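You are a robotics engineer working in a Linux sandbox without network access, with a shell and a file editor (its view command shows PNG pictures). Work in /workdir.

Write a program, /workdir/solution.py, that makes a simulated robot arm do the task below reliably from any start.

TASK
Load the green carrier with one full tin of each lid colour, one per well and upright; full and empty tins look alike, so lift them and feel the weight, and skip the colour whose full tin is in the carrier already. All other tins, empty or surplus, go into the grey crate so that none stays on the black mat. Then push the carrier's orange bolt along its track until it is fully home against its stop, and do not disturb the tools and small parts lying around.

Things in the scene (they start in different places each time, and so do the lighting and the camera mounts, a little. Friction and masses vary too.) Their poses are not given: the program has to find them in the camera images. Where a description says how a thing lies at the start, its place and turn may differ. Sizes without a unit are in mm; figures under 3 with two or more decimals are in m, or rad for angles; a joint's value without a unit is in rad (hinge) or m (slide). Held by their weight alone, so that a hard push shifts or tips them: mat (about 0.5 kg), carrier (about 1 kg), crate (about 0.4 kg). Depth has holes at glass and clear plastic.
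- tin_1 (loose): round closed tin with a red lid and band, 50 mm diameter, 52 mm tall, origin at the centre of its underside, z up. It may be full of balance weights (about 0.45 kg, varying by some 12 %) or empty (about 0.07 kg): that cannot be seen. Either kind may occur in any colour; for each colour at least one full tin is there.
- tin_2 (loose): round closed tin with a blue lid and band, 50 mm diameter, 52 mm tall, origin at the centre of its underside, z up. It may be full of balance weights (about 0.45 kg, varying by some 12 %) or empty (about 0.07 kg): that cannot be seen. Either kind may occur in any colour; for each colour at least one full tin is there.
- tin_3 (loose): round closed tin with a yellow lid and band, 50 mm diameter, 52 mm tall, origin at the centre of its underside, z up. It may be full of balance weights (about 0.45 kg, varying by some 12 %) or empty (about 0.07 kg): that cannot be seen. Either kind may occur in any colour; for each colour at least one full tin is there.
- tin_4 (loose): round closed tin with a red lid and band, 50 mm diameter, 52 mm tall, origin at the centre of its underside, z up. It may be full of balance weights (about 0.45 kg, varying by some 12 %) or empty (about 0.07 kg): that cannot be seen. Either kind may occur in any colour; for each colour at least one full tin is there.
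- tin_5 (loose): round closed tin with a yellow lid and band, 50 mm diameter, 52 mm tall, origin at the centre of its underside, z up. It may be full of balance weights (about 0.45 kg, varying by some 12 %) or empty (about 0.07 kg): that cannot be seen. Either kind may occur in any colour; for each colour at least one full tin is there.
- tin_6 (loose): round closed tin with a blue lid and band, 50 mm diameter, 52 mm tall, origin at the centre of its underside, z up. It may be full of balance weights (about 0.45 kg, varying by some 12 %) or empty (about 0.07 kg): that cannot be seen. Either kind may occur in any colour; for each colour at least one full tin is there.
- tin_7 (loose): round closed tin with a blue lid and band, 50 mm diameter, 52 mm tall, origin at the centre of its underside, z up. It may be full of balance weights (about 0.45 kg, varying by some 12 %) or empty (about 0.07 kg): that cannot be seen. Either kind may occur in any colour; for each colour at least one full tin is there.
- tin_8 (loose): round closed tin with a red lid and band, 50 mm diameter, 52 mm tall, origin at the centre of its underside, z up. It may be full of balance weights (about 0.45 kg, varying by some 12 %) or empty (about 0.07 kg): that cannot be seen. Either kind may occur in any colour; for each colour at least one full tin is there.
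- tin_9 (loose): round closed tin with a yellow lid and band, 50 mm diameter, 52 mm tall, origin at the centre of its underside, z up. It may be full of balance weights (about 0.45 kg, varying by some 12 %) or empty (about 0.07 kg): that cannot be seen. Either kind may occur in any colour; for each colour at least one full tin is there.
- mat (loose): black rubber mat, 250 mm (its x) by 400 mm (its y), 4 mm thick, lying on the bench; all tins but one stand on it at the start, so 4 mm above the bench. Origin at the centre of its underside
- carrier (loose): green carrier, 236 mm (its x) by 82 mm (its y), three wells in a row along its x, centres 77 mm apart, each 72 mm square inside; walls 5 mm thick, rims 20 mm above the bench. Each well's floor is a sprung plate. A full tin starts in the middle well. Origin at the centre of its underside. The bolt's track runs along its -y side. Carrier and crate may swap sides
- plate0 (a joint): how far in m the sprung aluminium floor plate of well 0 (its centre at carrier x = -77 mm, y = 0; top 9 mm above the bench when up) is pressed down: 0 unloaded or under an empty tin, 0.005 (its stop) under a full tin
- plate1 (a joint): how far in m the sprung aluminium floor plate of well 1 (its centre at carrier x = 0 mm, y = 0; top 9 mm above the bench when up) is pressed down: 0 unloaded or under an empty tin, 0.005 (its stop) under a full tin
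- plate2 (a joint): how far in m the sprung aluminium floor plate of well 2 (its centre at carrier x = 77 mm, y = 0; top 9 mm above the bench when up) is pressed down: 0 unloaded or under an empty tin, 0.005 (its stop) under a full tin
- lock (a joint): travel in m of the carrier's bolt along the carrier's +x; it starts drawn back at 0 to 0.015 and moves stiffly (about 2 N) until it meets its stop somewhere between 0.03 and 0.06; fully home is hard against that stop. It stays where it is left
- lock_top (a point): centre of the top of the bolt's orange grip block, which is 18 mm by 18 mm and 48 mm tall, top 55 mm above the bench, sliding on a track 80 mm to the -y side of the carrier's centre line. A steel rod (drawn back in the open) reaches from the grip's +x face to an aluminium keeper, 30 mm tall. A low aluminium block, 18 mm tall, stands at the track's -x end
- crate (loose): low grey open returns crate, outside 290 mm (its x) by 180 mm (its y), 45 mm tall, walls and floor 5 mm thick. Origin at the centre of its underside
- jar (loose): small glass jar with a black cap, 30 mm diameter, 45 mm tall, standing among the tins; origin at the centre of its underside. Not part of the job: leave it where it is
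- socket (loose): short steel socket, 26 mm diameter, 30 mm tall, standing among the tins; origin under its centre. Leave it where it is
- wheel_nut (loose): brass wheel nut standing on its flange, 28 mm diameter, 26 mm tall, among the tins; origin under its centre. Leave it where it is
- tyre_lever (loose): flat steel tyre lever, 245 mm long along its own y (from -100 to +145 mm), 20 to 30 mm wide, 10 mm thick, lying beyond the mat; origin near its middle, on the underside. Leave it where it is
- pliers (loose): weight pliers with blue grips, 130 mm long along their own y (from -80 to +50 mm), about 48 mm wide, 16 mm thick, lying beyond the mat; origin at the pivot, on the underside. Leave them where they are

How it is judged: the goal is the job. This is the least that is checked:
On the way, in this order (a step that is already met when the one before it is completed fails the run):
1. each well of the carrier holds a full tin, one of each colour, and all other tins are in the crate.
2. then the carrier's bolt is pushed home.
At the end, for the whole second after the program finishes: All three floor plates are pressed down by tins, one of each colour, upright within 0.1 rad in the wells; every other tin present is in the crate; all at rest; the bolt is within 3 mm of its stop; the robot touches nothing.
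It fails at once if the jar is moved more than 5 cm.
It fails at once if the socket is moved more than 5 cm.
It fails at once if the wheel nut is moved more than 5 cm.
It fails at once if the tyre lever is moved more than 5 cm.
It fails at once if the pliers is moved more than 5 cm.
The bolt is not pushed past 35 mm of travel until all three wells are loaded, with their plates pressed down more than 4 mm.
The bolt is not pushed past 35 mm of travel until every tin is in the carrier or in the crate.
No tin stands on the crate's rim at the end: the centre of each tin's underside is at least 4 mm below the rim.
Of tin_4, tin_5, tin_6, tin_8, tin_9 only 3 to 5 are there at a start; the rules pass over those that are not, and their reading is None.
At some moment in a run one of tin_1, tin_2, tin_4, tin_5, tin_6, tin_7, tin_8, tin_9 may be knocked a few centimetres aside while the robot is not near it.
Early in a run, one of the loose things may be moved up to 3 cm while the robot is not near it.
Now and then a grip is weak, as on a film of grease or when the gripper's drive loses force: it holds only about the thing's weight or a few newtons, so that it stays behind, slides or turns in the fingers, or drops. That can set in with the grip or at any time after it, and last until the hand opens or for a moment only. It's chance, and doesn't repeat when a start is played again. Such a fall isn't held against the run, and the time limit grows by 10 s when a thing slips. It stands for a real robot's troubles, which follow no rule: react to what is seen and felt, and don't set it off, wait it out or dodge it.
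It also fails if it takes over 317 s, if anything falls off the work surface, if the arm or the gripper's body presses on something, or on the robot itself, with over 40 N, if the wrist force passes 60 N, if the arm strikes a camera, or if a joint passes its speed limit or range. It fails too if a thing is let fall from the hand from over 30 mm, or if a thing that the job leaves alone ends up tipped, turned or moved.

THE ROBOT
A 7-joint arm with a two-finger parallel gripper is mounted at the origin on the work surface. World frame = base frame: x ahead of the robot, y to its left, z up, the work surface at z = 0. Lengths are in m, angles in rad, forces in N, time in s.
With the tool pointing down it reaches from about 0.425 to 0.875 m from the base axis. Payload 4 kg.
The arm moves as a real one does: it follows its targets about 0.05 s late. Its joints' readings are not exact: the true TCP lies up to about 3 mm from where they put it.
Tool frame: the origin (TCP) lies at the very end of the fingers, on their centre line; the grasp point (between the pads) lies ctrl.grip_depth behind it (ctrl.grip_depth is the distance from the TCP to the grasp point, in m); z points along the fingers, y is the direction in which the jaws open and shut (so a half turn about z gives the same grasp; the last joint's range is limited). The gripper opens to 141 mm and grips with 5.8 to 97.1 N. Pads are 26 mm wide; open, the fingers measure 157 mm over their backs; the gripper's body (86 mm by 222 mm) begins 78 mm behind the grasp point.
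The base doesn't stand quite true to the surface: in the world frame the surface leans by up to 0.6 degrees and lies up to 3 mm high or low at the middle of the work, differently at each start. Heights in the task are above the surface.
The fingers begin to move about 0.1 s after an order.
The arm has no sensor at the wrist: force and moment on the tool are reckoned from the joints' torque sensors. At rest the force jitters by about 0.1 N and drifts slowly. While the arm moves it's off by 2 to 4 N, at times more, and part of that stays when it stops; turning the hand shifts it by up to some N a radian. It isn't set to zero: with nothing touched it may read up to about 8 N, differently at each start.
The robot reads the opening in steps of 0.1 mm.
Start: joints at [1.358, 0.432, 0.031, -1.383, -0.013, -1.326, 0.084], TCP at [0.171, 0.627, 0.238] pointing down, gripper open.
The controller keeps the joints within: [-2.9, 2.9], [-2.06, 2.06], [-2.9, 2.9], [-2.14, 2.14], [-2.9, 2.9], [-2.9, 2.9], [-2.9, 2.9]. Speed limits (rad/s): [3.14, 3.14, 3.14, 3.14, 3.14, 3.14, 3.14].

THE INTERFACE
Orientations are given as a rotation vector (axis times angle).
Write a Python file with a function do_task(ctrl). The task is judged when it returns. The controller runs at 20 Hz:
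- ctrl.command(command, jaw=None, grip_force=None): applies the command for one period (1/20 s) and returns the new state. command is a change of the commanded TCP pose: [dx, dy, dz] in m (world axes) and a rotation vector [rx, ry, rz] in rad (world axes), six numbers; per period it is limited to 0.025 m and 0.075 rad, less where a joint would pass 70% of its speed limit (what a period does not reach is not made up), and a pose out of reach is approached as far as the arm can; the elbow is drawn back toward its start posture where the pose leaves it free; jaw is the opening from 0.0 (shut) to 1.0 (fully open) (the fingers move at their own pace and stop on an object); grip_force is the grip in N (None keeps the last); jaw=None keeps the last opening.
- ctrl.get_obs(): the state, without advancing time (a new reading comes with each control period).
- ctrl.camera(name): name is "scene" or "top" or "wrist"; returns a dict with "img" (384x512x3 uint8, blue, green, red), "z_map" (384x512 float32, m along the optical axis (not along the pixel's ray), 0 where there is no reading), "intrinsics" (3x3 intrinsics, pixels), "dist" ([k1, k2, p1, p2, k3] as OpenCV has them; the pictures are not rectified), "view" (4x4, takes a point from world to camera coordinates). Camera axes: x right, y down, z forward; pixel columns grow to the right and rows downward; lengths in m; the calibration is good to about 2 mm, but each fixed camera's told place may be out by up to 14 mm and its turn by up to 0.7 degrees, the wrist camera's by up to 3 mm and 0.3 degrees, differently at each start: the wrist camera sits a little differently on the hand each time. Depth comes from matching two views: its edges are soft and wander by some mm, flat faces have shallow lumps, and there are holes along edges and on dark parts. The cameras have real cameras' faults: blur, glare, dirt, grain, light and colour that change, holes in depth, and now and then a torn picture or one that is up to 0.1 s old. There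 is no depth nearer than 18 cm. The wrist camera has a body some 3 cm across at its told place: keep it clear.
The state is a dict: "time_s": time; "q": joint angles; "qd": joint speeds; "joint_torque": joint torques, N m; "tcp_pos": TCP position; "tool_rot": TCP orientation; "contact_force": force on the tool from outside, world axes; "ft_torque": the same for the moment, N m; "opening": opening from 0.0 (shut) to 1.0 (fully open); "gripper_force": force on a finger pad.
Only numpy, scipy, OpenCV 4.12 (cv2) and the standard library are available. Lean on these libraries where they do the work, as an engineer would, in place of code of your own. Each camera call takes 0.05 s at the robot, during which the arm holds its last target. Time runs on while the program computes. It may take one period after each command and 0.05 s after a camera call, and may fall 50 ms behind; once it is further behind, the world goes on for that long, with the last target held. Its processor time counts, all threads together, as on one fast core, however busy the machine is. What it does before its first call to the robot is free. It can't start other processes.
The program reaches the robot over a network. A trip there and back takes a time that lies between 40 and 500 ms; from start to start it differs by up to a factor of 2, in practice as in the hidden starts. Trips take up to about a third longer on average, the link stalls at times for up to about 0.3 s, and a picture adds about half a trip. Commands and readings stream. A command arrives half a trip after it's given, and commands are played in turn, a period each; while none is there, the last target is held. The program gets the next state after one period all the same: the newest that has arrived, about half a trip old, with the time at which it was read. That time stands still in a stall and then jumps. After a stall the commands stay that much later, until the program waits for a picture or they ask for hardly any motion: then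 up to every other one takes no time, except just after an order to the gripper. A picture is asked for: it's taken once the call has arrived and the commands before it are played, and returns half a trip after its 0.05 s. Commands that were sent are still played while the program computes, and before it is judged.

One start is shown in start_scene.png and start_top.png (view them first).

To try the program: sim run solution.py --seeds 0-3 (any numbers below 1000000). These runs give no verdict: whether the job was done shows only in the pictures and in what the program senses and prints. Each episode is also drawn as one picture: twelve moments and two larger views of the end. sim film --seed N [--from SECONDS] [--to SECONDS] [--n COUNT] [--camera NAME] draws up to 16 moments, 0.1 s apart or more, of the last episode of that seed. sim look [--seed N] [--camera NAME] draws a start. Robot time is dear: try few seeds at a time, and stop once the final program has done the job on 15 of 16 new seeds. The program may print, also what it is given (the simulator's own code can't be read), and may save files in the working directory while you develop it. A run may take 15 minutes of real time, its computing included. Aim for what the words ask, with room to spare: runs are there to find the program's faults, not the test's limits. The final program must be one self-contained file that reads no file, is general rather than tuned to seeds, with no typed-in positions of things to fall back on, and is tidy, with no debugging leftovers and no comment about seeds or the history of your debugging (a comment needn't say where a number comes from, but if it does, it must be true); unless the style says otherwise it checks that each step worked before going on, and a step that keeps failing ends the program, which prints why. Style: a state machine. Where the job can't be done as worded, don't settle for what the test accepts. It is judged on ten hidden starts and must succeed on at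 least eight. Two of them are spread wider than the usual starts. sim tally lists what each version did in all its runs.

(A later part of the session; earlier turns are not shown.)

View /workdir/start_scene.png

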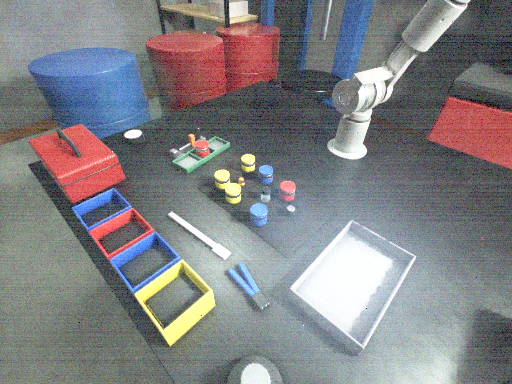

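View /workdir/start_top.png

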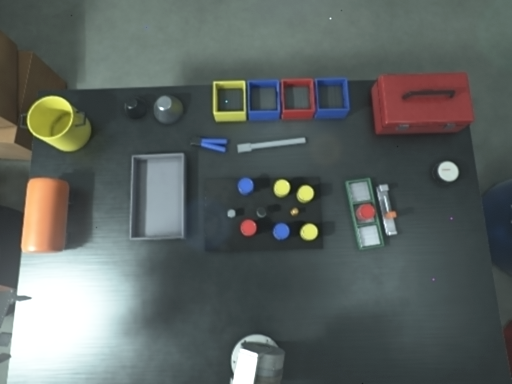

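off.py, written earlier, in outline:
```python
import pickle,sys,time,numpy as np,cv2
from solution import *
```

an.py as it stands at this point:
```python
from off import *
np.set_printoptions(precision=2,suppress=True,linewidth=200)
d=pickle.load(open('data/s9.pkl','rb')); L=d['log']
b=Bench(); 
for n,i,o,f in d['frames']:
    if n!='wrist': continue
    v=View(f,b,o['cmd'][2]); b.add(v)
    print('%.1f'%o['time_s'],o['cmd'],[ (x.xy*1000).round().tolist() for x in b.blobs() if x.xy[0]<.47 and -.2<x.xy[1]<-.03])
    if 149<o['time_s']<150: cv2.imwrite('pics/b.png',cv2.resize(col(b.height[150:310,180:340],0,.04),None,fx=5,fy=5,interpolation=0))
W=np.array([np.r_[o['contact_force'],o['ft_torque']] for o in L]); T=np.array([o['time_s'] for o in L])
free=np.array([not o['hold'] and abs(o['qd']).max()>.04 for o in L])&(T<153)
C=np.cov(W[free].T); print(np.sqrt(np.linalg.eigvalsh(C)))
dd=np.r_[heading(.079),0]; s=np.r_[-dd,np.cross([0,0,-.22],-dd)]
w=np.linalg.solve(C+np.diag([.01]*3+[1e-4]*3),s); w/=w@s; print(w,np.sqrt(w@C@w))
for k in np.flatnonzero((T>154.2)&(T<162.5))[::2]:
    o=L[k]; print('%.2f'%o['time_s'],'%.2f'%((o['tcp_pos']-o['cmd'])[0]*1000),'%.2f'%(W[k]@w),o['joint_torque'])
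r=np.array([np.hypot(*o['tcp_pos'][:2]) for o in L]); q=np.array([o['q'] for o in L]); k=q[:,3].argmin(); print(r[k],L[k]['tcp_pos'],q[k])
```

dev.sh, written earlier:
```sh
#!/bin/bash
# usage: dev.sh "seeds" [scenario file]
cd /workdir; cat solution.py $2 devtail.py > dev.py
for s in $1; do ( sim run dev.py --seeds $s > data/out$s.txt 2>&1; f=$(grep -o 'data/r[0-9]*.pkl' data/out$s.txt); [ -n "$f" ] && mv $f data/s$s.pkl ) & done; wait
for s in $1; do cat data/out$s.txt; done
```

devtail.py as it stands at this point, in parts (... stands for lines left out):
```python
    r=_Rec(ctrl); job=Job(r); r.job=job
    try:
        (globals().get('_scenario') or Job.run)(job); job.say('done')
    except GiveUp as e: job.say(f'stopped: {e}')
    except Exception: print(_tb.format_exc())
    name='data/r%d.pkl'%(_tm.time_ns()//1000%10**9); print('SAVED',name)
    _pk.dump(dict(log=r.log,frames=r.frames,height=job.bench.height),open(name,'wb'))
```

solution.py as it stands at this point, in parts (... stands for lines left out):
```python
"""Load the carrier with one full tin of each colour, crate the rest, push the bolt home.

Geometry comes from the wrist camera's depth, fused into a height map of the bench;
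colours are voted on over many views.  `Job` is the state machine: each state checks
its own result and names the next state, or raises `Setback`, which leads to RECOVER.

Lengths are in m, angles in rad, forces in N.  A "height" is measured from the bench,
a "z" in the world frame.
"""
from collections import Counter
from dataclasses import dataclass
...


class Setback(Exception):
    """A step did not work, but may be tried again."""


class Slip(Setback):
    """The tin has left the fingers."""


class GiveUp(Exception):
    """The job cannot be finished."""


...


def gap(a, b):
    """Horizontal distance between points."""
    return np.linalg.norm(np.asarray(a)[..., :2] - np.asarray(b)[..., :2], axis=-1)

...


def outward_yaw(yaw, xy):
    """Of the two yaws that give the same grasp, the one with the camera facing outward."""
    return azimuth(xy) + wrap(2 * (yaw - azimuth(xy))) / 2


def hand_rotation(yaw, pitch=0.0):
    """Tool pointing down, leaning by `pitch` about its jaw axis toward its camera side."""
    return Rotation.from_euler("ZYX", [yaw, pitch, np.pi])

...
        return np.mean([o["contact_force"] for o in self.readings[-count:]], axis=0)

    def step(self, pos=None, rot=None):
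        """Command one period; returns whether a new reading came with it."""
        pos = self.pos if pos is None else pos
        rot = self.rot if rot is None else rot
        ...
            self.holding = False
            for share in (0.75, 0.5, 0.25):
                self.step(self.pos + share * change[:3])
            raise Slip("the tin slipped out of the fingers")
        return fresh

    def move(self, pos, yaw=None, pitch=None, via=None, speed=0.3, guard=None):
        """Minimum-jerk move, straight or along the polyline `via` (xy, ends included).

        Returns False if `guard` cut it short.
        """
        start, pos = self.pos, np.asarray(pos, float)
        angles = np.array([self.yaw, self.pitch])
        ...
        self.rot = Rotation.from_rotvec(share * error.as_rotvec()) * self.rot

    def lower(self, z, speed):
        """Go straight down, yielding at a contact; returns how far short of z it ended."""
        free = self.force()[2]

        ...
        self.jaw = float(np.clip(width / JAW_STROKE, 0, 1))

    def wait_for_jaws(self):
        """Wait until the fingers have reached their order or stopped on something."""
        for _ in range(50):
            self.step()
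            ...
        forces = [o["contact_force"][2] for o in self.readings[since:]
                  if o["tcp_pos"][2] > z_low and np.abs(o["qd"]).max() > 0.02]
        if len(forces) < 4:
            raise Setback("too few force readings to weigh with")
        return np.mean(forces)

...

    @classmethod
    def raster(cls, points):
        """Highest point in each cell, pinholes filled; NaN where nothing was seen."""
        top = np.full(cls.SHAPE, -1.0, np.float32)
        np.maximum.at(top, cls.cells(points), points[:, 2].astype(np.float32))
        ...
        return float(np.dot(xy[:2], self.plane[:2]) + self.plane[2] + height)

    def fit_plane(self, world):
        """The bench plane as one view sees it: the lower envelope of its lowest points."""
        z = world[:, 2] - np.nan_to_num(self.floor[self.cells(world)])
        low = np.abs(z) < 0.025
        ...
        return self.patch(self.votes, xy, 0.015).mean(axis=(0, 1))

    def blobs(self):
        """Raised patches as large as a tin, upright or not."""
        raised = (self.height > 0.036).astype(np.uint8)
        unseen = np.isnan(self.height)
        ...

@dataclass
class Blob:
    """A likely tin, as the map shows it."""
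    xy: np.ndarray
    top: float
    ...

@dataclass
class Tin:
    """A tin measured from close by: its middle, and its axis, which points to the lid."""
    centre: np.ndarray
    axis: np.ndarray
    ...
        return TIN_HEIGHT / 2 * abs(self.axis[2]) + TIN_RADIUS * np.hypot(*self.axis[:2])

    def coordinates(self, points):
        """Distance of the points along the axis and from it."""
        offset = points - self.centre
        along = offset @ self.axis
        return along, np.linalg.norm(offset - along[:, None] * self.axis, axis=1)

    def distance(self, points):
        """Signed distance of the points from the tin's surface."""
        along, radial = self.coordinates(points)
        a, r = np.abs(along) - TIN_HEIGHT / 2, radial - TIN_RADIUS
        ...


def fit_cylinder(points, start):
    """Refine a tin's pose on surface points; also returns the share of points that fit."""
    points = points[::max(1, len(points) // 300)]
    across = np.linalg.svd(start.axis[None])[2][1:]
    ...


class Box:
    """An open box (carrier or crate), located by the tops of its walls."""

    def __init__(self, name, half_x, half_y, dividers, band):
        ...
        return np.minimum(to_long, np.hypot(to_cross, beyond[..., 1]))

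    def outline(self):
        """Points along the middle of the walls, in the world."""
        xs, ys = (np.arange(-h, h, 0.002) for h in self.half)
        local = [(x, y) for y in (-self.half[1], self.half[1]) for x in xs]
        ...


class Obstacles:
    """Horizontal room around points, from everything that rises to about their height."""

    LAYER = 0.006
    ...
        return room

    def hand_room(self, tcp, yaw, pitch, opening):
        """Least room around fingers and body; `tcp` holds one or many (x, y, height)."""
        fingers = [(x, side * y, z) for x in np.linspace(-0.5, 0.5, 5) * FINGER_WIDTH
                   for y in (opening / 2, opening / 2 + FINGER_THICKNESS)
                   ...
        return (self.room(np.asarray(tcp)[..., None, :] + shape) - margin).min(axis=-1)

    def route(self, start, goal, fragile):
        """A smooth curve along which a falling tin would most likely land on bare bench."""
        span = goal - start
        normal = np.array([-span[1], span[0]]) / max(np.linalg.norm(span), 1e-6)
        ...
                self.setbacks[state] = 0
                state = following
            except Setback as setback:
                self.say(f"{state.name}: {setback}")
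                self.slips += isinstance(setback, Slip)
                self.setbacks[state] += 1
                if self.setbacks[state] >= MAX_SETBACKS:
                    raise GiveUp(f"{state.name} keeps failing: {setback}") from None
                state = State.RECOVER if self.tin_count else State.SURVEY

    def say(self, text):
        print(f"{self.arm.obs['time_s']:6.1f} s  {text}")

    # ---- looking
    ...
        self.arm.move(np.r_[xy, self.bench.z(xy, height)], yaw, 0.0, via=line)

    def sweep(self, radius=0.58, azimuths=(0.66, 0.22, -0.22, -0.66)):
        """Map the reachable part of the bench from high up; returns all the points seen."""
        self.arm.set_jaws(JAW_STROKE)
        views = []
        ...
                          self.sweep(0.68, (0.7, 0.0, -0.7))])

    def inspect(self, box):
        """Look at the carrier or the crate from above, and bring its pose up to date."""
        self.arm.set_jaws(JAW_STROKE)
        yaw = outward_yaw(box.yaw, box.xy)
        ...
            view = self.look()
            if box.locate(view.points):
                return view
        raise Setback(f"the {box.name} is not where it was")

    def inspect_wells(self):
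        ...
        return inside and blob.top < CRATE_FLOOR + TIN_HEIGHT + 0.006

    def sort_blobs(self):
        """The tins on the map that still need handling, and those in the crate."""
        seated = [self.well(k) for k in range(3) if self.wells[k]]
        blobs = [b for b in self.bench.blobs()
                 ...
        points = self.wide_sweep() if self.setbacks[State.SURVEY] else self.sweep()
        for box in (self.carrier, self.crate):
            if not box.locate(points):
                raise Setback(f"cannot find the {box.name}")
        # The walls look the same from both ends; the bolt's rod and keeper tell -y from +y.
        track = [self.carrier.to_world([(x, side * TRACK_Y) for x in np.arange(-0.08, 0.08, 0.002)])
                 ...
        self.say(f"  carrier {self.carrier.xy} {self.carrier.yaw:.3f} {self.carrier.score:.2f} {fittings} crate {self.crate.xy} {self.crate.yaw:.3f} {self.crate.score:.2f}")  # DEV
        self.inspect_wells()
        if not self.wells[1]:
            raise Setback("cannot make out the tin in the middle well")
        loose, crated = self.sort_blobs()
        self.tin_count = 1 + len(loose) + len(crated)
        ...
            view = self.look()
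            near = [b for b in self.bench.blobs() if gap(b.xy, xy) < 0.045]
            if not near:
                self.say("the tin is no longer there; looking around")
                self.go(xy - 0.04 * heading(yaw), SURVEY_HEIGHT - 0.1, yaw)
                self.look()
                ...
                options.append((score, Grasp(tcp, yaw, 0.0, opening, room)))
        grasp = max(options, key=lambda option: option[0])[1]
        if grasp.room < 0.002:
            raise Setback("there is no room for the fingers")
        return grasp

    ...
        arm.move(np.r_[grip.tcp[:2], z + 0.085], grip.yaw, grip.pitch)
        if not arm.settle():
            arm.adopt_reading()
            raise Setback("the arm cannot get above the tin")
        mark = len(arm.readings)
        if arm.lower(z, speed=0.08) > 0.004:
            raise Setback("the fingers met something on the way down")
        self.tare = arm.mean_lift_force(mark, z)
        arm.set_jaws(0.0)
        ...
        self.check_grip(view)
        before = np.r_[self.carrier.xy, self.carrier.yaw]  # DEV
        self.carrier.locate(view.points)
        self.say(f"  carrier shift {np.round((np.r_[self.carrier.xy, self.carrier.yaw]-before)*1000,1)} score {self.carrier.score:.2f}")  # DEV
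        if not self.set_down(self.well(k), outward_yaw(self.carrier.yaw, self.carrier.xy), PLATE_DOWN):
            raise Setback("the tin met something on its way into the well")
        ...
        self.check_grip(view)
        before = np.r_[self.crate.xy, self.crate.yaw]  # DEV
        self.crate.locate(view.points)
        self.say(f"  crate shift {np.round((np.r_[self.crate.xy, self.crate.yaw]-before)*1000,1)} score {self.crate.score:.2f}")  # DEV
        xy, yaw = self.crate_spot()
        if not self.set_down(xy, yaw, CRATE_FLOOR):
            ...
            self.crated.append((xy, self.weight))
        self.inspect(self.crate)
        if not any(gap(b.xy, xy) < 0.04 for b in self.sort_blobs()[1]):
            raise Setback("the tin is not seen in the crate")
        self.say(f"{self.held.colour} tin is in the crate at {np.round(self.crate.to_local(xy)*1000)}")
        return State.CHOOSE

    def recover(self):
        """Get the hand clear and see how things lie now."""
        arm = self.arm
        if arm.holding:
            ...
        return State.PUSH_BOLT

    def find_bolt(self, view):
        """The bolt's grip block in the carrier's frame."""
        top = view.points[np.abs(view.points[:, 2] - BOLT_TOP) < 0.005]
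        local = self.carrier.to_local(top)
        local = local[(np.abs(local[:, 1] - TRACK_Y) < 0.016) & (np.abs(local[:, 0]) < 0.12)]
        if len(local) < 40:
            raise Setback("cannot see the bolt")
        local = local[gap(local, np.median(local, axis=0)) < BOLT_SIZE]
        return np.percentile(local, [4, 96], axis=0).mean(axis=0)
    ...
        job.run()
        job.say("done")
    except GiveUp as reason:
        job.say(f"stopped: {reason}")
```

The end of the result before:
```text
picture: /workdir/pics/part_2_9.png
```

```bash
cd /workdir; cat > an.py <<'E'
from off import *
np.set_printoptions(precision=3,suppress=True,linewidth=200)
d=pickle.load(open('data/s9.pkl','rb')); L=d['log']
A=[];B=[]
for o in L[::20]:
    R=np.eye(3); cols=[]
    for k,(ax,s) in enumerate(zip('zyzyzyz',[1,1,1,-1,1,-1,1])):
        R=R@Rotation.from_euler(ax,s*o['q'][k]).as_matrix()
        if k in(0,2,4,6): cols+=[R[:,2],R[:,0],R[:,1]]
    A.append(np.array(cols).T); B.append(o['tcp_pos'])
A=np.vstack(A);B=np.hstack(B); x=np.linalg.lstsq(A,B,rcond=None)[0]; print(x.reshape(4,3),(A@x-B).std())
def segs(L):
    P=np.array([o['cmd'] for o in L]); v=np.diff(P,axis=0,prepend=P[:1]); vert=(np.abs(v[:,:2]).max(1)<1e-6)*np.sign(v[:,2])*(abs(v[:,2])>1e-4)
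    i=0
    while i<len(L):
        j=i
        while j<len(L) and vert[j]==vert[i]: j+=1
        if vert[i] and j-i>8: yield i,j,vert[i]
        i=j
W=np.array([np.r_[o['contact_force'],o['ft_torque']] for o in L])
free=np.array([not o['hold'] and abs(o['qd']).max()>.04 for o in L]); free[3000:]=0
C=np.cov(W[free].T); s=np.array([0,0,1.,0,0,0]); w=np.linalg.solve(C+np.diag([.01]*3+[3e-4]*3),s); w/=w@s; print(w,np.sqrt(w@C@w))
for i,j,s in segs(L):
    k=slice(i+8,j+1); print('%.1f'%L[i]['time_s'],'up' if s>0 else 'dn',L[i]['hold'],j-i,'raw %.2f gls %.2f'%(W[k,2].mean(),(W[k]@w).mean()),L[i]['cmd'])
E
python3 an.py
```

```text
[[ 0.243  0.     0.073]
 [ 0.513 -0.    -0.068]
 [ 0.444 -0.    -0.053]
 [ 0.362 -0.     0.   ]] 1.2282250640786011e-15
[ 0.248  0.049  1.    -2.587 -8.333  0.731] 0.5873046321145883
23.6 up False 13 raw -3.36 gls 0.55 [0.466 0.133 0.12 ]
28.4 dn False 30 raw -1.27 gls 0.52 [0.466 0.133 0.119]
30.6 up True 28 raw -7.69 gls -4.17 [0.466 0.133 0.034]
32.3 dn True 21 raw -6.38 gls -4.49 [0.466 0.133 0.11 ]
33.4 up True 21 raw -7.97 gls -4.27 [0.466 0.133 0.061]
40.2 dn True 34 raw -5.90 gls -3.89 [ 0.426 -0.353  0.113]
42.4 up False 18 raw -3.41 gls 0.52 [ 0.426 -0.353  0.038]
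49.8 dn False 30 raw -1.57 gls 0.53 [0.609 0.135 0.118]
52.0 up True 28 raw -7.98 gls -4.11 [0.609 0.135 0.033]
53.6 dn True 21 raw -5.12 gls -3.78 [0.609 0.135 0.109]
54.8 up True 21 raw -7.04 gls -3.90 [0.609 0.135 0.06 ]
60.0 dn True 34 raw -5.31 gls -3.49 [ 0.58  -0.342  0.113]
62.2 up False 18 raw -2.87 gls 0.69 [ 0.58  -0.342  0.037]
70.3 dn False 30 raw -1.08 gls 0.70 [0.443 0.006 0.119]
72.6 up True 28 raw -4.42 gls -0.51 [0.443 0.006 0.035]
79.0 dn True 32 raw -1.21 gls 0.11 [0.568 0.462 0.107]
81.1 up False 18 raw -3.04 gls -0.54 [0.568 0.462 0.037]
93.4 dn False 30 raw -1.30 gls 0.37 [ 0.604 -0.096  0.119]
95.6 up True 28 raw -3.58 gls -0.48 [ 0.604 -0.096  0.034]
101.5 dn True 32 raw -1.99 gls -0.01 [0.573 0.382 0.107]
103.7 up False 18 raw -2.74 gls 0.69 [0.573 0.382 0.037]
112.4 dn False 30 raw -1.61 gls 0.41 [ 0.582 -0.176  0.119]
114.7 up True 28 raw -6.82 gls -4.21 [ 0.582 -0.176  0.035]
122.5 dn True 32 raw -6.02 gls -3.89 [0.476 0.452 0.106]
124.6 up False 18 raw -2.28 gls 0.84 [0.476 0.452 0.037]
153.0 dn False 27 raw -1.59 gls 0.40 [ 0.452 -0.431  0.113]
164.9 up False 18 raw -3.41 gls 0.69 [ 0.517 -0.426  0.039]
```

```bash
cd /workdir; cat > solution.py <<'E'
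"""Load the carrier with one full tin of each colour, crate the rest, push the bolt home.

Geometry comes from the wrist camera's depth, fused into a height map of the bench;
colours are voted on over many views.  `Job` is the state machine: each state checks
its own result and names the next state, or raises `Setback`, which leads to RECOVER.

Lengths are in m, angles in rad, forces in N.  A "height" is measured from the bench,
a "z" in the world frame.
"""
from collections import Counter
from dataclasses import dataclass
from enum import Enum, auto

import cv2
import numpy as np
from scipy.optimize import least_squares
from scipy.spatial.transform import Rotation

# The robot.
PERIOD = 0.05
JAW_STROKE = 0.141
FINGER_THICKNESS, FINGER_WIDTH, PAD_SETBACK = 0.008, 0.026, 0.0115
BODY_HALF_X, BODY_HALF_Y, BODY_SETBACK = 0.043, 0.111, 0.0895
SHOULDER = np.array([0.0, 0.0, 0.243])
HAND_LENGTH = 0.362                 # from the wrist joint to the TCP
ARM_SPAN = (0.470, 0.910)           # usable distance from the shoulder to the wrist joint
SENSOR_SETBACK = 0.22               # from the point that moments refer to, to the TCP
MAX_TWIST = 2.0                     # hand yaw allowed to either side of the arm's azimuth
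MAX_PITCH = 0.8

# The things.
COLOURS = ("red", "yellow", "blue")
TIN_RADIUS, TIN_HEIGHT = 0.025, 0.052
EMPTY_WEIGHT, FULL_WEIGHT = 0.7, 4.4
WELL_X = (-0.077, 0.0, 0.077)
PLATE_UP, PLATE_DOWN = 0.009, 0.004
TRACK_Y, BOLT_SIZE, BOLT_TOP = -0.080, 0.018, 0.055
BOLT_LEAST_TRAVEL, BOLT_MOST_TRAVEL = 0.015, 0.060
CRATE_INSIDE = np.array([0.140, 0.085])     # half sizes
CRATE_FLOOR, CRATE_RIM = 0.005, 0.045
MAT_THICKNESS = 0.004

# How the job is done.
GRIP_FORCE = 22.0
GRIP_ABOVE_MIDDLE = 0.0145          # also keeps the held lid within the camera's depth range
RELEASE_OPENING = 0.061
CARRY_HEIGHT, HOVER_HEIGHT, INSPECT_HEIGHT, SURVEY_HEIGHT = 0.108, 0.15, 0.21, 0.41
BUMP_FORCE = 9.0
MAX_SETBACKS = 5

UP = np.array([0.0, 0.0, 1.0])


class Setback(Exception):
    """A step did not work, but may be tried again."""


class Slip(Setback):
    """The tin has left the fingers."""


class GiveUp(Exception):
    """The job cannot be finished."""


# -------------------------------------------------------------------------- geometry

def wrap(angle):
    return (angle + np.pi) % (2 * np.pi) - np.pi


def heading(angle):
    return np.stack([np.cos(angle), np.sin(angle)], axis=-1)


def azimuth(xy):
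    return np.arctan2(xy[..., 1], xy[..., 0])


def gap(a, b=(0.0, 0.0)):
    """Horizontal distance between points."""
    return np.linalg.norm(np.asarray(a)[..., :2] - np.asarray(b)[..., :2], axis=-1)


def at_height(xy, height):
    xy = np.asarray(xy)[..., :2]
    return np.concatenate([xy, np.broadcast_to(height, xy.shape[:-1])[..., None]], axis=-1)


def outward_yaw(yaw, xy):
    """Of the two yaws that give the same grasp, the one with the camera facing outward."""
    return azimuth(xy) + wrap(2 * (yaw - azimuth(xy))) / 2


def hand_rotation(yaw, pitch=0.0):
    """Tool pointing down, leaning by `pitch` about its jaw axis toward its camera side."""
    return Rotation.from_euler("ZYX", [yaw, pitch, np.pi])


def reachable(tcp, yaw, pitch):
    lean = at_height(heading(yaw) * np.sin(pitch)[..., None], np.cos(pitch))
    span = np.linalg.norm(tcp + HAND_LENGTH * lean - SHOULDER, axis=-1)
    return (span > ARM_SPAN[0]) & (span < ARM_SPAN[1]) & (np.abs(yaw - azimuth(tcp)) < MAX_TWIST)


# ---------------------------------------------------------------------------- motion

class Arm:
    """Smooth Cartesian moves and force gauging on top of the incremental controller."""

    def __init__(self, ctrl):
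        self.ctrl = ctrl
        self.obs = ctrl.get_obs()
        self.readings = [self.obs]
        self.idle_readings = []             # taken while the empty hand travelled
        self.jaw = 1.0
        self.holding = False
        self.adopt_reading()

    @property
    def opening(self):
        return self.obs["opening"] * JAW_STROKE

    def adopt_reading(self):
        """Take the pose that the resting arm reports for its target."""
        self.pos = np.array(self.obs["tcp_pos"])
        self.rot = Rotation.from_rotvec(self.obs["tool_rot"])
        yaw, self.pitch, _ = self.rot.as_euler("ZYX")
        self.yaw = azimuth(self.pos) + wrap(yaw - azimuth(self.pos))

    def step(self, pos=None, rot=None):
        """Command one period; returns whether a new reading came with it."""
        pos = self.pos if pos is None else pos
        rot = self.rot if rot is None else rot
        change = np.r_[pos - self.pos, (rot * self.rot.inv()).as_rotvec()]
        self.pos, self.rot = pos, rot
        self.obs = self.ctrl.command(change, jaw=self.jaw, grip_force=GRIP_FORCE)
        fresh = self.obs["time_s"] > self.readings[-1]["time_s"]
        if fresh:
            self.readings.append(self.obs)
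        if self.holding and self.opening < 2 * TIN_RADIUS - 0.008:
            self.holding = False
            for share in (0.75, 0.5, 0.25):
                self.step(self.pos + share * change[:3] * (1, 1, change[2] > 0))
            raise Slip("the tin slipped out of the fingers")
        return fresh

    def move(self, pos, yaw=None, pitch=None, via=None, speed=0.3, guard=None):
        """Minimum-jerk move, straight or along the polyline `via` (xy, ends included).

        Returns False if `guard` cut it short.
        """
        start = np.array([self.pos[2], self.yaw, self.pitch])
        goal = np.array([pos[2], self.yaw if yaw is None else yaw,
                         self.pitch if pitch is None else pitch])
        line = np.array([self.pos[:2], pos[:2]]) if via is None else via
        along = np.r_[0, np.cumsum(gap(line[1:], line[:-1]) + 1e-9)]
        length = np.hypot(along[-1], goal[0] - start[0])
        turn = np.linalg.norm(goal[1:] - start[1:])
        duration = 0.5 + max(length / speed, turn / 0.75)
        t = np.linspace(0, 1, int(duration / PERIOD) + 1)[1:]
        for s in 10 * t ** 3 - 15 * t ** 4 + 6 * t ** 5:
            xy = [np.interp(s * along[-1], along, line[:, k]) for k in (0, 1)]
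            z, self.yaw, self.pitch = start + s * (goal - start)
            self.step(np.r_[xy, z], hand_rotation(self.yaw, self.pitch))
            if guard and guard():
                return False
        return True

    def move_to_z(self, z, **options):
        return self.move(np.r_[self.pos[:2], z], **options)

    def travel(self, pos, yaw, pitch):
        """Take the empty hand to a pose, along an arc about the base."""
        radii = np.linspace(gap(self.pos), gap(pos), 30)[:, None]
        arc = radii * heading(np.linspace(azimuth(self.pos), azimuth(pos), 30))
        mark = len(self.readings)
        self.move(pos, yaw, pitch, via=arc, speed=0.33)
        self.idle_readings += self.readings[mark + 4:]

    def settle(self, guard=None):
        """Wait until the readings show the TCP at rest on its target; False if it is not."""
        for _ in range(36):
            self.step()
            if guard and guard():
                return False
            recent = np.array([o["tcp_pos"] for o in self.readings[-4:]])
            if (np.linalg.norm(recent[-1] - self.pos) < 0.003
                    and np.linalg.norm(np.ptp(recent, axis=0)) < 0.0007):
                return True
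        return False

    def come_to_rest(self):
        """Settle, and correct the book-kept target, which drifts where the arm is limited."""
        if not self.settle():
            self.adopt_reading()
            return
        self.pos = self.pos + 0.4 * (self.obs["tcp_pos"] - self.pos)
        error = Rotation.from_rotvec(self.obs["tool_rot"]) * self.rot.inv()
        self.rot = Rotation.from_rotvec(0.4 * error.as_rotvec()) * self.rot

    def lower(self, z, speed):
        """Go straight down, yielding at a contact; returns how far short of z it ended."""
        free = np.mean([o["contact_force"][2] for o in self.readings[-3:]])

        def bumped():
            return min(o["contact_force"][2] for o in self.readings[-2:]) - free > BUMP_FORCE

        if self.move_to_z(z, speed=speed, guard=bumped):
            self.settle(guard=bumped)
        if not bumped():
            return 0.0
        contact_z = self.obs["tcp_pos"][2]
        self.step(np.r_[self.pos[:2], min(contact_z, self.pos[2] + 0.024)])
        return contact_z - z

    def set_jaws(self, width):
        self.jaw = float(np.clip(width / JAW_STROKE, 0, 1))

    def wait_for_jaws(self):
        """Wait until the fingers have reached their order or stopped on something."""
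        for _ in range(50):
            self.step()
            last = self.readings[-3:]
            still = np.ptp([o["opening"] for o in last]) * JAW_STROKE < 0.0005
            squeezing = self.jaw == 0 and all(o["gripper_force"] > 1.0 for o in last)
            if abs(self.opening - self.jaw * JAW_STROKE) < 0.0015 or (still and squeezing):
                return

    def gauge(self, readings, direction):
        """Force on the fingertips along a direction, plus a constant, for each reading.

        The errors of force and moment come from the same joint sensors.  Their covariance,
        learnt from the empty hand, lets generalised least squares cancel much of them.
        """
        def wrenches(some):
            return np.array([np.r_[o["contact_force"], o["ft_torque"]] for o in some])

        covariance = np.cov(wrenches(self.idle_readings).T) + np.diag([0.01] * 3 + [3e-4] * 3)
        signature = np.r_[direction, np.cross(self.rot.apply(SENSOR_SETBACK * UP), direction)]
        weights = np.linalg.solve(covariance, signature)
        return wrenches(readings) @ weights / (weights @ signature)

    def sinking_force(self, since):
        """Mean upward force over the readings from index `since` in which the hand sank."""
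        pairs = zip(self.readings[since:], self.readings[since + 1:])
        sinking = [b for a, b in pairs if a["tcp_pos"][2] - b["tcp_pos"][2] > 0.0005]
        if len(sinking) < 4:
            raise Setback("too few force readings to weigh with")
        return float(np.median(self.gauge(sinking, UP)))


# ------------------------------------------------------------------------ perception

class View:
    """One picture as a cloud of (x, y, height) points, less those on the robot's hand."""

    _rays = {}

    def __init__(self, frame, bench, arm=None):
        depth = cv2.medianBlur(frame["z_map"], 3)
        to_world = np.linalg.inv(frame["view"])
        world = (self.rays(frame) * depth[..., None]) @ to_world[:3, :3].T + to_world[:3, 3]
        valid = depth > 0
        box = np.ones((3, 3), np.uint8)
        # Soft depth edges give points in mid-air; they show as very steep surfaces.
        solid = valid & (cv2.dilate(depth, box) - cv2.erode(depth, box) < 0.016 * depth)
        keep = valid
        if arm:
            tool = (world - arm.obs["tcp_pos"]) @ arm.rot.as_matrix()
            reach_x, reach_z = (0.045, 0.058) if arm.holding else (0.02, 0.005)
            hand = (valid & (np.abs(tool[..., 0]) < reach_x) & (tool[..., 2] < reach_z)
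                    & (np.abs(tool[..., 1]) < arm.opening / 2 + 0.025))
            self.in_hand = tool[hand & solid]
            blind = cv2.morphologyEx((hand | ~valid).astype(np.uint8), cv2.MORPH_OPEN, box)
            labels = cv2.connectedComponents(blind)[1]
            hand |= (labels == labels[-1, labels.shape[1] // 2]) & (blind > 0)
            keep = valid & (cv2.dilate(hand.astype(np.uint8), np.ones((11, 11), np.uint8)) == 0)
        self.points, self.solid = world[keep], solid[keep]
        self.plane = bench.fit_plane(self.points[self.solid][::23])
        self.points[:, 2] -= self.points[:, :2] @ self.plane[:2] + self.plane[2]
        self.pixels = cv2.blur(frame["img"], (3, 3))[keep]

    @classmethod
    def rays(cls, frame):
        key = np.asarray(frame["intrinsics"]).tobytes()
        if key not in cls._rays:
            rows, cols = frame["z_map"].shape
            grid = np.dstack(np.meshgrid(np.arange(cols), np.arange(rows))).astype(np.float32)
            xy = cv2.undistortPoints(grid.reshape(-1, 1, 2), np.asarray(frame["intrinsics"]),
                                     np.asarray(frame["dist"], float))
            cls._rays[key] = np.dstack([xy.reshape(rows, cols, 2), np.ones((rows, cols))])
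        return cls._rays[key]


def colour_votes(pixels):
    """For each pixel, how strongly (0 to 1) it shows each of COLOURS."""
    if not len(pixels):
        return np.zeros((0, 3))
    hue = cv2.cvtColor(pixels[None], cv2.COLOR_BGR2HSV)[0, :, 0].astype(int) * 2
    strength = np.clip((np.ptp(pixels, axis=1) - 32.0) / 60, 0, 1)
    kinds = [(hue > 325) | (hue < 20), (hue > 38) & (hue < 80), (hue > 190) & (hue < 250)]
    return np.stack(kinds, axis=1) * strength[:, None]


@dataclass
class Blob:
    """A likely tin, as the map shows it."""
    xy: np.ndarray
    top: float
    level: bool


class Bench:
    """Height map of the work area, in which a newer view overrides an older one."""

    CELL = 0.002
    ORIGIN = np.array([0.05, -0.9])
    SHAPE = (480, 900)

    def __init__(self):
        self.height = np.full(self.SHAPE, np.nan, np.float32)
        self.floor = np.full(self.SHAPE, np.nan, np.float32)     # bench, mat or crate bottom
        self.clutter = np.zeros(self.SHAPE, np.float32)          # tall things around the work
        self.samples = []                                        # raised points and their pixels
        self.valid_from = np.zeros(self.SHAPE, np.int16)         # first view since a cell changed
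        self.plane = np.zeros(3)

    @classmethod
    def cells(cls, points):
        index = np.floor((np.asarray(points)[..., :2] - cls.ORIGIN) / cls.CELL).astype(int)
        return tuple(np.clip(index[..., k], 0, cls.SHAPE[k] - 1) for k in (0, 1))

    @classmethod
    def place(cls, cells):
        return cls.ORIGIN + (np.stack(cells, axis=-1) + 0.5) * cls.CELL

    @classmethod
    def raster(cls, points):
        """Highest point in each cell, pinholes filled; NaN where nothing was seen."""
        top = np.full(cls.SHAPE, -1.0, np.float32)
        np.maximum.at(top, cls.cells(points), points[:, 2].astype(np.float32))
        top = np.where(top > -1, top, cv2.morphologyEx(top, cv2.MORPH_CLOSE, np.ones((3, 3))))
        return np.where(top > -1, top, np.nan)

    @classmethod
    def distance_to(cls, mask):
        return cv2.distanceTransform((~mask).astype(np.uint8), cv2.DIST_L2, 5) * cls.CELL

    @classmethod
    def paint_disc(cls, layer, xy, radius, value):
        row, col = cls.cells(xy)
        cv2.circle(layer, (int(col), int(row)), round(radius / cls.CELL), value, -1)

    @classmethod
    def patch(cls, layer, xy, half=0.012):
        (r0, r1), (c0, c1) = cls.cells([xy[:2] - half, xy[:2] + half])
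        return layer[r0:r1 + 1, c0:c1 + 1]

    def z(self, xy, height):
        return float(np.dot(xy[:2], self.plane[:2]) + self.plane[2] + height)

    def fit_plane(self, world):
        """The bench plane as one view sees it: the lower envelope of its lowest points."""
        z = world[:, 2] - np.nan_to_num(self.floor[self.cells(world)])
        low = np.abs(z) < 0.025
        if low.sum() < 100:
            return self.plane
        basis, z = np.c_[world[low, :2], np.ones(low.sum())], z[low]
        plane = self.plane
        for iteration in range(16):
            residual = z - basis @ plane
            if iteration < 12:
                weight = np.where(residual > 0, 0.15, 0.85) / np.maximum(np.abs(residual), 4e-4)
            else:
                weight = (np.abs(residual) < 0.0018) + 1e-6
            plane = np.linalg.solve((basis.T * weight) @ basis, (basis.T * weight) @ z)
        return plane

    def add(self, view):
        self.plane = view.plane
        new = self.raster(view.points[view.solid])
        self.valid_from[np.abs(new - self.height) > 0.012] = len(self.samples)
        self.height = np.where(np.isnan(new), self.height, new)
        first = np.isnan(self.floor) & (new < 0.008)
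        self.floor[first] = MAT_THICKNESS * (new[first] > 0.0025)
        self.add_colours(view)

    def add_colours(self, view):
        raised = np.flatnonzero((view.points[:, 2] > 0.02) & (view.points[:, 2] < 0.12))[::2]
        self.samples.append((view.points[raised].astype(np.float32), view.pixels[raised]))

    def add_clutter(self, view):
        """Note, with room for a fixed camera's error, what could stand in the hand's way."""
        tall = view.points[(view.points[:, 2] > 0.085) & (view.points[:, 0] > 0.36)]
        tall = cv2.medianBlur(cv2.dilate(np.nan_to_num(self.raster(tall)), None), 5)
        self.clutter = cv2.dilate(tall, np.ones((15, 15), np.uint8))

    def erase(self, xy, radius):
        self.paint_disc(self.height, xy, radius, MAT_THICKNESS)
        self.paint_disc(self.valid_from, xy, radius, len(self.samples))

    def seen_at(self, xy, radius):
        """Points and pixels of the thing at xy, from all views since it got there."""
        first = min(int(np.median(self.patch(self.valid_from, xy))), len(self.samples) - 1)
        points, pixels = (np.vstack(part) for part in zip(*self.samples[first:]))
        near = gap(points, xy) < radius
        return points[near], pixels[near]

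    def colour_at(self, xy):
        """Lid and band both vote, as glare can bleach a lid to white."""
        votes = colour_votes(self.seen_at(xy, TIN_RADIUS + 0.004)[1]).sum(axis=0)
        second, best = np.argsort(votes)[-2:]
        return COLOURS[best] if votes[best] > max(8, 3 * votes[second]) else None

    def shows_bare_metal(self, xy, top):
        """Whether the top face at xy has only ever looked grey, as a tin's underside does."""
        points, pixels = self.seen_at(xy, 0.017)
        face = pixels[points[:, 2] > top - 0.015]
        if len(face) < 50:
            return False
        grey = (np.ptp(face, axis=1) < 32) & (face.max(axis=1) < 245)
        return grey.mean() > 0.25 and colour_votes(face).sum(axis=1).mean() < 0.05

    def blobs(self):
        """Raised patches as large as a tin, upright or not."""
        raised = (self.height > 0.036).astype(np.uint8)
        unseen = np.isnan(self.height)
        raised[unseen] = cv2.morphologyEx(raised, cv2.MORPH_CLOSE, np.ones((5, 5)))[unseen]
        width = self.distance_to(raised == 0)
        found = []
        while width.max() > 0.0165:
            cell = np.unravel_index(width.argmax(), self.SHAPE)
            xy, radius = self.place(cell), width[cell]
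            self.paint_disc(width, xy, radius + 0.014, 0)
            low, high = np.nanpercentile(self.patch(self.height, xy), [10, 90])
            if radius < 0.032 and high < 0.12 and 0.25 < gap(xy) < 0.88 and not self.clutter[cell]:
                found.append(Blob(xy, high, high - low < 0.0022))
        return found


@dataclass
class Tin:
    """A tin measured from close by: its middle, and its axis, which points to the lid."""
    centre: np.ndarray
    axis: np.ndarray

    @property
    def tilt(self):
        return np.arccos(np.clip(self.axis[2], -1, 1))

    @property
    def half_height(self):
        return TIN_HEIGHT / 2 * abs(self.axis[2]) + TIN_RADIUS * gap(self.axis)

    @property
    def across(self):
        return np.linalg.svd(self.axis[None])[2][1:]

    def coordinates(self, points):
        """Distance of the points along the axis and from it."""
        offset = points - self.centre
        along = offset @ self.axis
        return along, np.linalg.norm(offset - along[:, None] * self.axis, axis=1)

    def distance(self, points):
        """Signed distance of the points from the tin's surface."""
        along, radial = self.coordinates(points)
        a, r = np.abs(along) - TIN_HEIGHT / 2, radial - TIN_RADIUS
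        return np.hypot(np.maximum(a, 0), np.maximum(r, 0)) + np.minimum(np.maximum(a, r), 0)


def fit_cylinder(points, start):
    """Refine a tin's pose on surface points; also returns the share of points that fit."""
    points, across = points[::max(1, len(points) // 300)], start.across

    def tin_at(p):
        axis = start.axis + p[3:] @ across / TIN_RADIUS
        return Tin(start.centre + p[:3], axis / np.linalg.norm(axis))

    fit = least_squares(lambda p: np.r_[tin_at(p).distance(points), 0.05 * p], np.zeros(5),
                        loss="cauchy", f_scale=0.0015, x_scale=0.005, max_nfev=25, ftol=1e-4)
    tin = tin_at(fit.x)
    return tin, np.mean(np.abs(tin.distance(points)) < 0.0015)


def centre_on_face(tin, points):
    """Slide a fitted tin to the middle of the face it shows; returns the share of it seen."""
    for _ in range(3):
        along, radial = tin.coordinates(points)
        if tin.tilt < 0.8:
            face = points[(np.abs(along - TIN_HEIGHT / 2) < 0.003) & (radial < TIN_RADIUS + 0.003)]
            if len(face) < 50:
                return 0.0
            in_mm = ((face - tin.centre) @ tin.across.T * 1000).astype(np.float32)
            hull = cv2.moments(cv2.convexHull(in_mm))
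            shift = np.array([hull["m10"], hull["m01"]]) / hull["m00"] / 1000 @ tin.across
            share = hull["m00"] * 1e-6 / (np.pi * TIN_RADIUS ** 2)
        else:
            side = along[(np.abs(radial - TIN_RADIUS) < 0.002) & (np.abs(along) < 0.031)
                         & (points[:, 2] - tin.centre[2] - along * tin.axis[2] > 0.008)]
            if len(side) < 50:
                return 0.0
            ends = np.percentile(side, [2, 98])
            shift, share = ends.mean() * tin.axis, np.ptp(ends) / TIN_HEIGHT
        tin.centre = tin.centre + shift
    return share


def measure_tin(view, xy):
    """The tin at about xy, with its upper end taken for the lid; None unless wholly in view."""
    close = gap(view.points, xy) < 0.06
    points, solid = view.points[close], view.points[close & view.solid]
    middle = solid[gap(solid, xy) < 0.015, 2]
    if len(middle) < 30:
        return None
    top = np.percentile(middle, 90)
    upper = solid[solid[:, 2] > max(top - 0.028, 0.024)]
    for _ in range(4):
        surface = upper[gap(upper, xy) < 0.028]
        if len(surface) < 100:
            return None
        xy = surface[:, :2].mean(axis=0)
    tin, share = fit_cylinder(surface, Tin(np.r_[xy, top - TIN_HEIGHT / 2], UP))
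    if share < 0.9:
        axes = [np.r_[heading(a), 0.0] for a in np.arange(4) * np.pi / 4]
        axes += [np.r_[heading(a), 1.0] / np.sqrt(2) for a in np.arange(6) * np.pi / 3]
        fits = [fit_cylinder(surface, Tin(np.r_[xy, top - 0.025 - 0.012 * a[2]], a)) for a in axes]
        tin, share = max(fits + [(tin, share + 0.05)], key=lambda fit: fit[1])
    if tin.axis[2] < 0:
        tin.axis = -tin.axis
    return tin if share > 0.65 and centre_on_face(tin, points) > 0.75 else None


class Box:
    """An open box (carrier or crate), located by the tops of its walls."""

    def __init__(self, name, half_size, dividers, wall_heights):
        self.name, self.band = name, wall_heights
        self.half = np.array(half_size)
        self.cross_walls = np.array([-half_size[0], *dividers, half_size[0]])
        self.xy, self.yaw = None, 0.0

    def to_local(self, points, pose=None):
        x, y, yaw = (*self.xy, self.yaw) if pose is None else pose
        c, s = np.cos(yaw), np.sin(yaw)
        return (np.asarray(points)[..., :2] - (x, y)) @ np.array([[c, -s], [s, c]])

    def to_world(self, local):
        c, s = np.cos(self.yaw), np.sin(self.yaw)
        return np.asarray(local) @ np.array([[c, s], [-s, c]]) + self.xy

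    def covers(self, points, border):
        return np.all(np.abs(self.to_local(points)) < self.half + border, axis=-1)

    def wall_distance(self, local):
        beyond = np.maximum(np.abs(local) - self.half, 0)
        to_long = np.hypot(np.abs(local[..., 1]) - self.half[1], beyond[..., 0])
        to_cross = np.abs(local[..., :1] - self.cross_walls).min(axis=-1)
        return np.minimum(to_long, np.hypot(to_cross, beyond[..., 1]))

    def outline(self):
        """Points along the middle of the walls, in the world."""
        xs, ys = (np.arange(-h, h, 0.002) for h in self.half)
        local = [(x, y) for y in (-self.half[1], self.half[1]) for x in xs]
        return self.to_world(local + [(x, y) for x in self.cross_walls for y in ys])

    def match(self, top):
        """Best coarse pose on a height raster, and its score: anywhere, or near the last pose."""
        cell, known = 2 * Bench.CELL, self.xy is not None
        in_band = ((top > self.band[0]) & (top < self.band[1])).astype(np.float32)
        in_band = cv2.resize(in_band, None, fx=0.5, fy=0.5, interpolation=cv2.INTER_AREA)
        size = int(np.linalg.norm(self.half + 0.02) / cell)
        grid = np.moveaxis(np.mgrid[-size:size + 1, -size:size + 1], 0, -1) * cell
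        image, corner = np.pad(in_band, size), np.zeros(2, int)
        yaws = np.radians(np.arange(-90, 90, 4))
        if known:
            corner = np.maximum((self.xy - Bench.ORIGIN) // cell - 10, 0).astype(int)
            image = image[corner[0]:, corner[1]:][:2 * size + 21, :2 * size + 21]
            yaws = self.yaw + np.radians(np.arange(-12, 13, 3))
        best, pose = -np.inf, None
        for yaw in yaws:
            distance = self.wall_distance(self.to_local(grid, (0, 0, yaw)))
            wall, beside = distance < 0.005, (distance > 0.009) & (distance < 0.018)
            template = (wall / wall.sum() - beside / beside.sum()).astype(np.float32)
            score = cv2.matchTemplate(image, template, cv2.TM_CCORR)
            spots = Bench.ORIGIN + (np.moveaxis(np.indices(score.shape), 0, -1) + corner + 0.5) * cell
            if known:
                score = score - 0.6 * gap(spots, self.xy) - 0.05 * abs(yaw - self.yaw)
            peak = np.unravel_index(score.argmax(), score.shape)
            if score[peak] > best:
                best, pose = score[peak], np.r_[spots[peak], yaw]
        return pose, best

    def locate(self, points, least_score):
        """Update the pose; False, and no change, if too little of the walls is in view."""
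        top = Bench.raster(points)
        pose, score = self.match(top)
        self.score = score  # DEV
        if score < least_score:
            return False
        walls = points[(points[:, 2] > self.band[0]) & (points[:, 2] < self.band[1])]
        walls = walls[(self.wall_distance(self.to_local(walls, pose)) < 0.009)
                      & (top[Bench.cells(walls)] < self.band[1])]
        walls = walls[::max(1, len(walls) // 1500)]
        prior = pose if self.xy is None else np.r_[self.xy, self.yaw]

        def residuals(p):
            return np.r_[self.wall_distance(self.to_local(walls, p)), (p - prior) * (1.5, 1.5, 0.15)]

        fit = least_squares(residuals, pose, loss="soft_l1", f_scale=0.003,
                            x_scale=(0.01, 0.01, 0.1), max_nfev=20)
        self.xy, self.yaw = fit.x[:2], fit.x[2]
        return True


class Obstacles:
    """Horizontal room around points, from everything that rises to about their height."""

    LAYER = 0.006

    def __init__(self, bench, crate, without=None):
        self.height = np.nan_to_num(bench.height)
        if without is not None:
            cells = np.nonzero(self.height > 0.008)
            own = without.distance(np.c_[Bench.place(cells), self.height[cells]]) < 0.005
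            self.height[cells[0][own], cells[1][own]] = 0
        self.height = np.maximum(cv2.medianBlur(self.height, 3), bench.clutter)
        for xy in crate.outline():
            Bench.paint_disc(self.height, xy, 0.002, CRATE_RIM)
        self.layers = {}

    def room(self, points):
        layer = np.clip(points[..., 2] // self.LAYER - 1, 2, 30).astype(int)
        rows, cols = Bench.cells(points)
        room = np.empty(layer.shape)
        for k in np.unique(layer):
            if k not in self.layers:
                self.layers[k] = Bench.distance_to(self.height >= k * self.LAYER)
            room[layer == k] = self.layers[k][rows[layer == k], cols[layer == k]]
        return room

    def hand_room(self, tcp, yaw, pitch, opening):
        """Least room around fingers and body; `tcp` holds one or many (x, y, height)."""
        fingers = [(x, side * y, z) for x in np.linspace(-0.5, 0.5, 5) * FINGER_WIDTH
                   for y in (opening / 2, opening / 2 + FINGER_THICKNESS)
                   for side in (-1, 1) for z in (0, -0.025, -0.05)]
        body = [(x, y, -BODY_SETBACK - z) for x in np.linspace(-1, 1, 5) * BODY_HALF_X
                for y in np.linspace(-1, 1, 11) * BODY_HALF_Y for z in (0, 0.025)]
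        shape = hand_rotation(yaw, pitch).apply(fingers + body)
        margin = np.r_[np.zeros(len(fingers)), np.full(len(body), 0.012)]
        return (self.room(tcp[..., None, :] + shape) - margin).min(axis=-1)

    def route(self, start, goal, yaws, pitches, fragile):
        """A smooth curve along which a falling tin would most likely land on bare bench."""
        span = goal - start
        normal = np.array([-span[1], span[0]]) / max(gap(span), 0.2)
        bows = np.linspace(-0.2, 0.2, 11)
        shapes = np.array([(a, b, lead) for a in bows for b in bows for lead in (0.05, 0.33)])
        first = start + shapes[:, 2:] * span + shapes[:, :1] * normal
        second = goal - shapes[:, 2:] * span + shapes[:, 1:2] * normal
        t = np.linspace(0, 1, 60)[:, None]
        curves = ((1 - t) ** 3 * start + 3 * t * (1 - t) ** 2 * first[:, None]
                  + 3 * t ** 2 * (1 - t) * second[:, None] + t ** 3 * goal)
        strides = gap(curves[:, 1:], curves[:, :-1])
        progress = strides.cumsum(axis=1) / (strides.sum(axis=1, keepdims=True) + 1e-9)
        tcp = at_height(curves[:, 1:], CARRY_HEIGHT)
        cost = (1 + 4 * np.clip((0.04 - self.room(tcp * (1, 1, 0))) / 0.02, 0, 1)
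                + 15 * np.clip((0.06 - Bench.distance_to(fragile)[Bench.cells(tcp)]) / 0.04, 0, 1)
                + 200 * ~reachable(tcp, np.interp(progress, (0, 1), yaws),
                                   np.interp(progress, (0, 1), pitches))
                + 200 * (self.room(tcp) < 0.06))
        return curves[(cost * strides).sum(axis=1).argmin()]


# -------------------------------------------------------------------------- planning

@dataclass
class Grasp:
    tcp: np.ndarray         # x, y, height
    yaw: float
    pitch: float
    opening: float
    upright: bool           # whether the tin is to be set down standing, or else lying
    set_pitch: float        # the hand's pitch for that


def plan_grasp(tin, obstacles, must_stand, present_yaw):
    """The roomiest grasp across the tin that lets the hand set it down well.

    Turning about the jaw axis rights a tilted tin.  Where one turn cannot do that,
    the tin is set down lying, to be righted from a better place.
    """
    facing = azimuth(tin.centre)
    if gap(tin.axis) < 0.08:
        yaws = facing + np.radians(np.arange(-90, 91, 7.5))
    else:
        yaws = facing + wrap(azimuth(tin.axis) + np.array([0, np.pi]) - facing)
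    options = []
    for yaw in yaws:
        lean = np.arctan2(tin.axis[:2] @ heading(yaw), tin.axis[2]) * (tin.tilt > 0.08)
        pads = tin.centre + GRIP_ABOVE_MIDDLE * np.cos(lean) * tin.axis
        for pitch in np.linspace(-MAX_PITCH, MAX_PITCH, 17):
            tcp = pads + hand_rotation(yaw, pitch).apply(PAD_SETBACK * UP)
            if not reachable(tcp, yaw, pitch):
                continue
            for final_lean in (0.0, np.pi / 2, -np.pi / 2):
                set_pitch = wrap(pitch - lean + final_lean)
                if abs(set_pitch) < MAX_PITCH + 0.07:
                    lying_cost = (final_lean != 0) * (0.03 if must_stand else 0.002)
                    cost = 0.015 * abs(set_pitch) + 0.008 * abs(pitch) + lying_cost
                    cost += 0.002 * abs(yaw - present_yaw)
                    options.append((cost, tcp, yaw, pitch, final_lean == 0, set_pitch))
    best, best_score = None, -np.inf
    for cost, tcp, yaw, pitch, upright, set_pitch in sorted(options, key=lambda o: o[0])[:80]:
        for opening in (0.074, 0.066, 0.060):
            room = obstacles.hand_room(tcp, yaw, pitch, opening)
            score = min(room, opening / 2 - TIN_RADIUS + 0.006) + 0.1 * min(room, 0.03) - cost
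            if room > 0.0015 and score > best_score:
                best, best_score = Grasp(tcp, yaw, pitch, opening, upright, set_pitch), score
    return best


# --------------------------------------------------------------------- state machine

class State(Enum):
    SURVEY = auto()         # map the bench, find carrier and crate
    CHOOSE = auto()         # pick the next tin to handle
    MEASURE = auto()        # look at it from close by, plan the grasp
    GRASP = auto()
    WEIGH = auto()
    LOAD = auto()           # into a well
    DISCARD = auto()        # into the crate
    PARK = auto()           # onto free bench, to be taken up anew
    RECOVER = auto()
    AUDIT = auto()          # map afresh and count the tins
    PUSH_BOLT = auto()
    DONE = auto()


class Job:
    def __init__(self, ctrl):
        self.ctrl = ctrl
        self.arm = Arm(ctrl)
        self.bench = Bench()
        self.carrier = Box("carrier", (0.1155, 0.0385), (-0.0385, 0.0385), (0.0135, 0.026))
        self.crate = Box("crate", (0.1425, 0.0875), (), (0.028, 0.050))
        self.wells = [None, None, None]     # colour of the full tin seated in each
        self.tin_count = 0
        self.slips = 0
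        self.not_tins = []                  # places where a close look showed no tin
        self.put_off = []                   # places where a tin could not be taken for now
        self.crated = []                    # (xy, weight) of the weighed tins in the crate
        self.reweighed = Counter()          # tins taken back out of the crate, by colour
        self.up_to_date = set()             # what has been checked since a tin was last moved
        self.setbacks = Counter()
        self.failed_state = None
        self.bolt_start = None
        # The tin being handled.
        self.target = self.tin = self.colour = self.grip = self.held = None
        self.tare = self.weight = None

    def run(self):
        state = State.SURVEY
        while state is not State.DONE:
            try:
                following = getattr(self, state.name.lower())()
                self.setbacks[state] = 0
                state = following
            except Setback as setback:
                self.say(f"{state.name}: {setback}")
                self.slips += isinstance(setback, Slip)
                self.setbacks[state] += 1
                if self.setbacks[state] >= MAX_SETBACKS:
                    raise GiveUp(f"{state.name} keeps failing: {setback}") from None
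                self.failed_state = state
                state = state if state is State.SURVEY else State.RECOVER

    def say(self, text):
        print(f"{self.arm.obs['time_s']:6.1f} s  {text}")

    # ---- looking

    def look(self):
        self.arm.come_to_rest()
        view = View(self.ctrl.camera("wrist"), self.bench, self.arm)
        self.bench.add(view)
        return view

    def go(self, xy, height, yaw):
        """Take the empty hand to a place; close to the base it has to lean outward."""
        pos = at_height(xy, self.bench.z(xy, height))
        poses = [(yaw, 0.0)] + [(azimuth(pos), pitch) for pitch in np.arange(0.1, MAX_PITCH, 0.1)]
        for pose in poses:
            if reachable(pos, *pose):
                return self.arm.travel(pos, *pose)
        raise Setback(f"{np.round(xy, 2)} is out of reach")

    def sweep(self, radius=0.54, azimuths=(0.75, 0.25, -0.25, -0.75)):
        """Map the reachable part of the bench from high up; returns all the points seen."""
        self.arm.set_jaws(JAW_STROKE)
        views = []
        for angle in sorted(azimuths, reverse=bool(self.arm.pos[1] > 0)):
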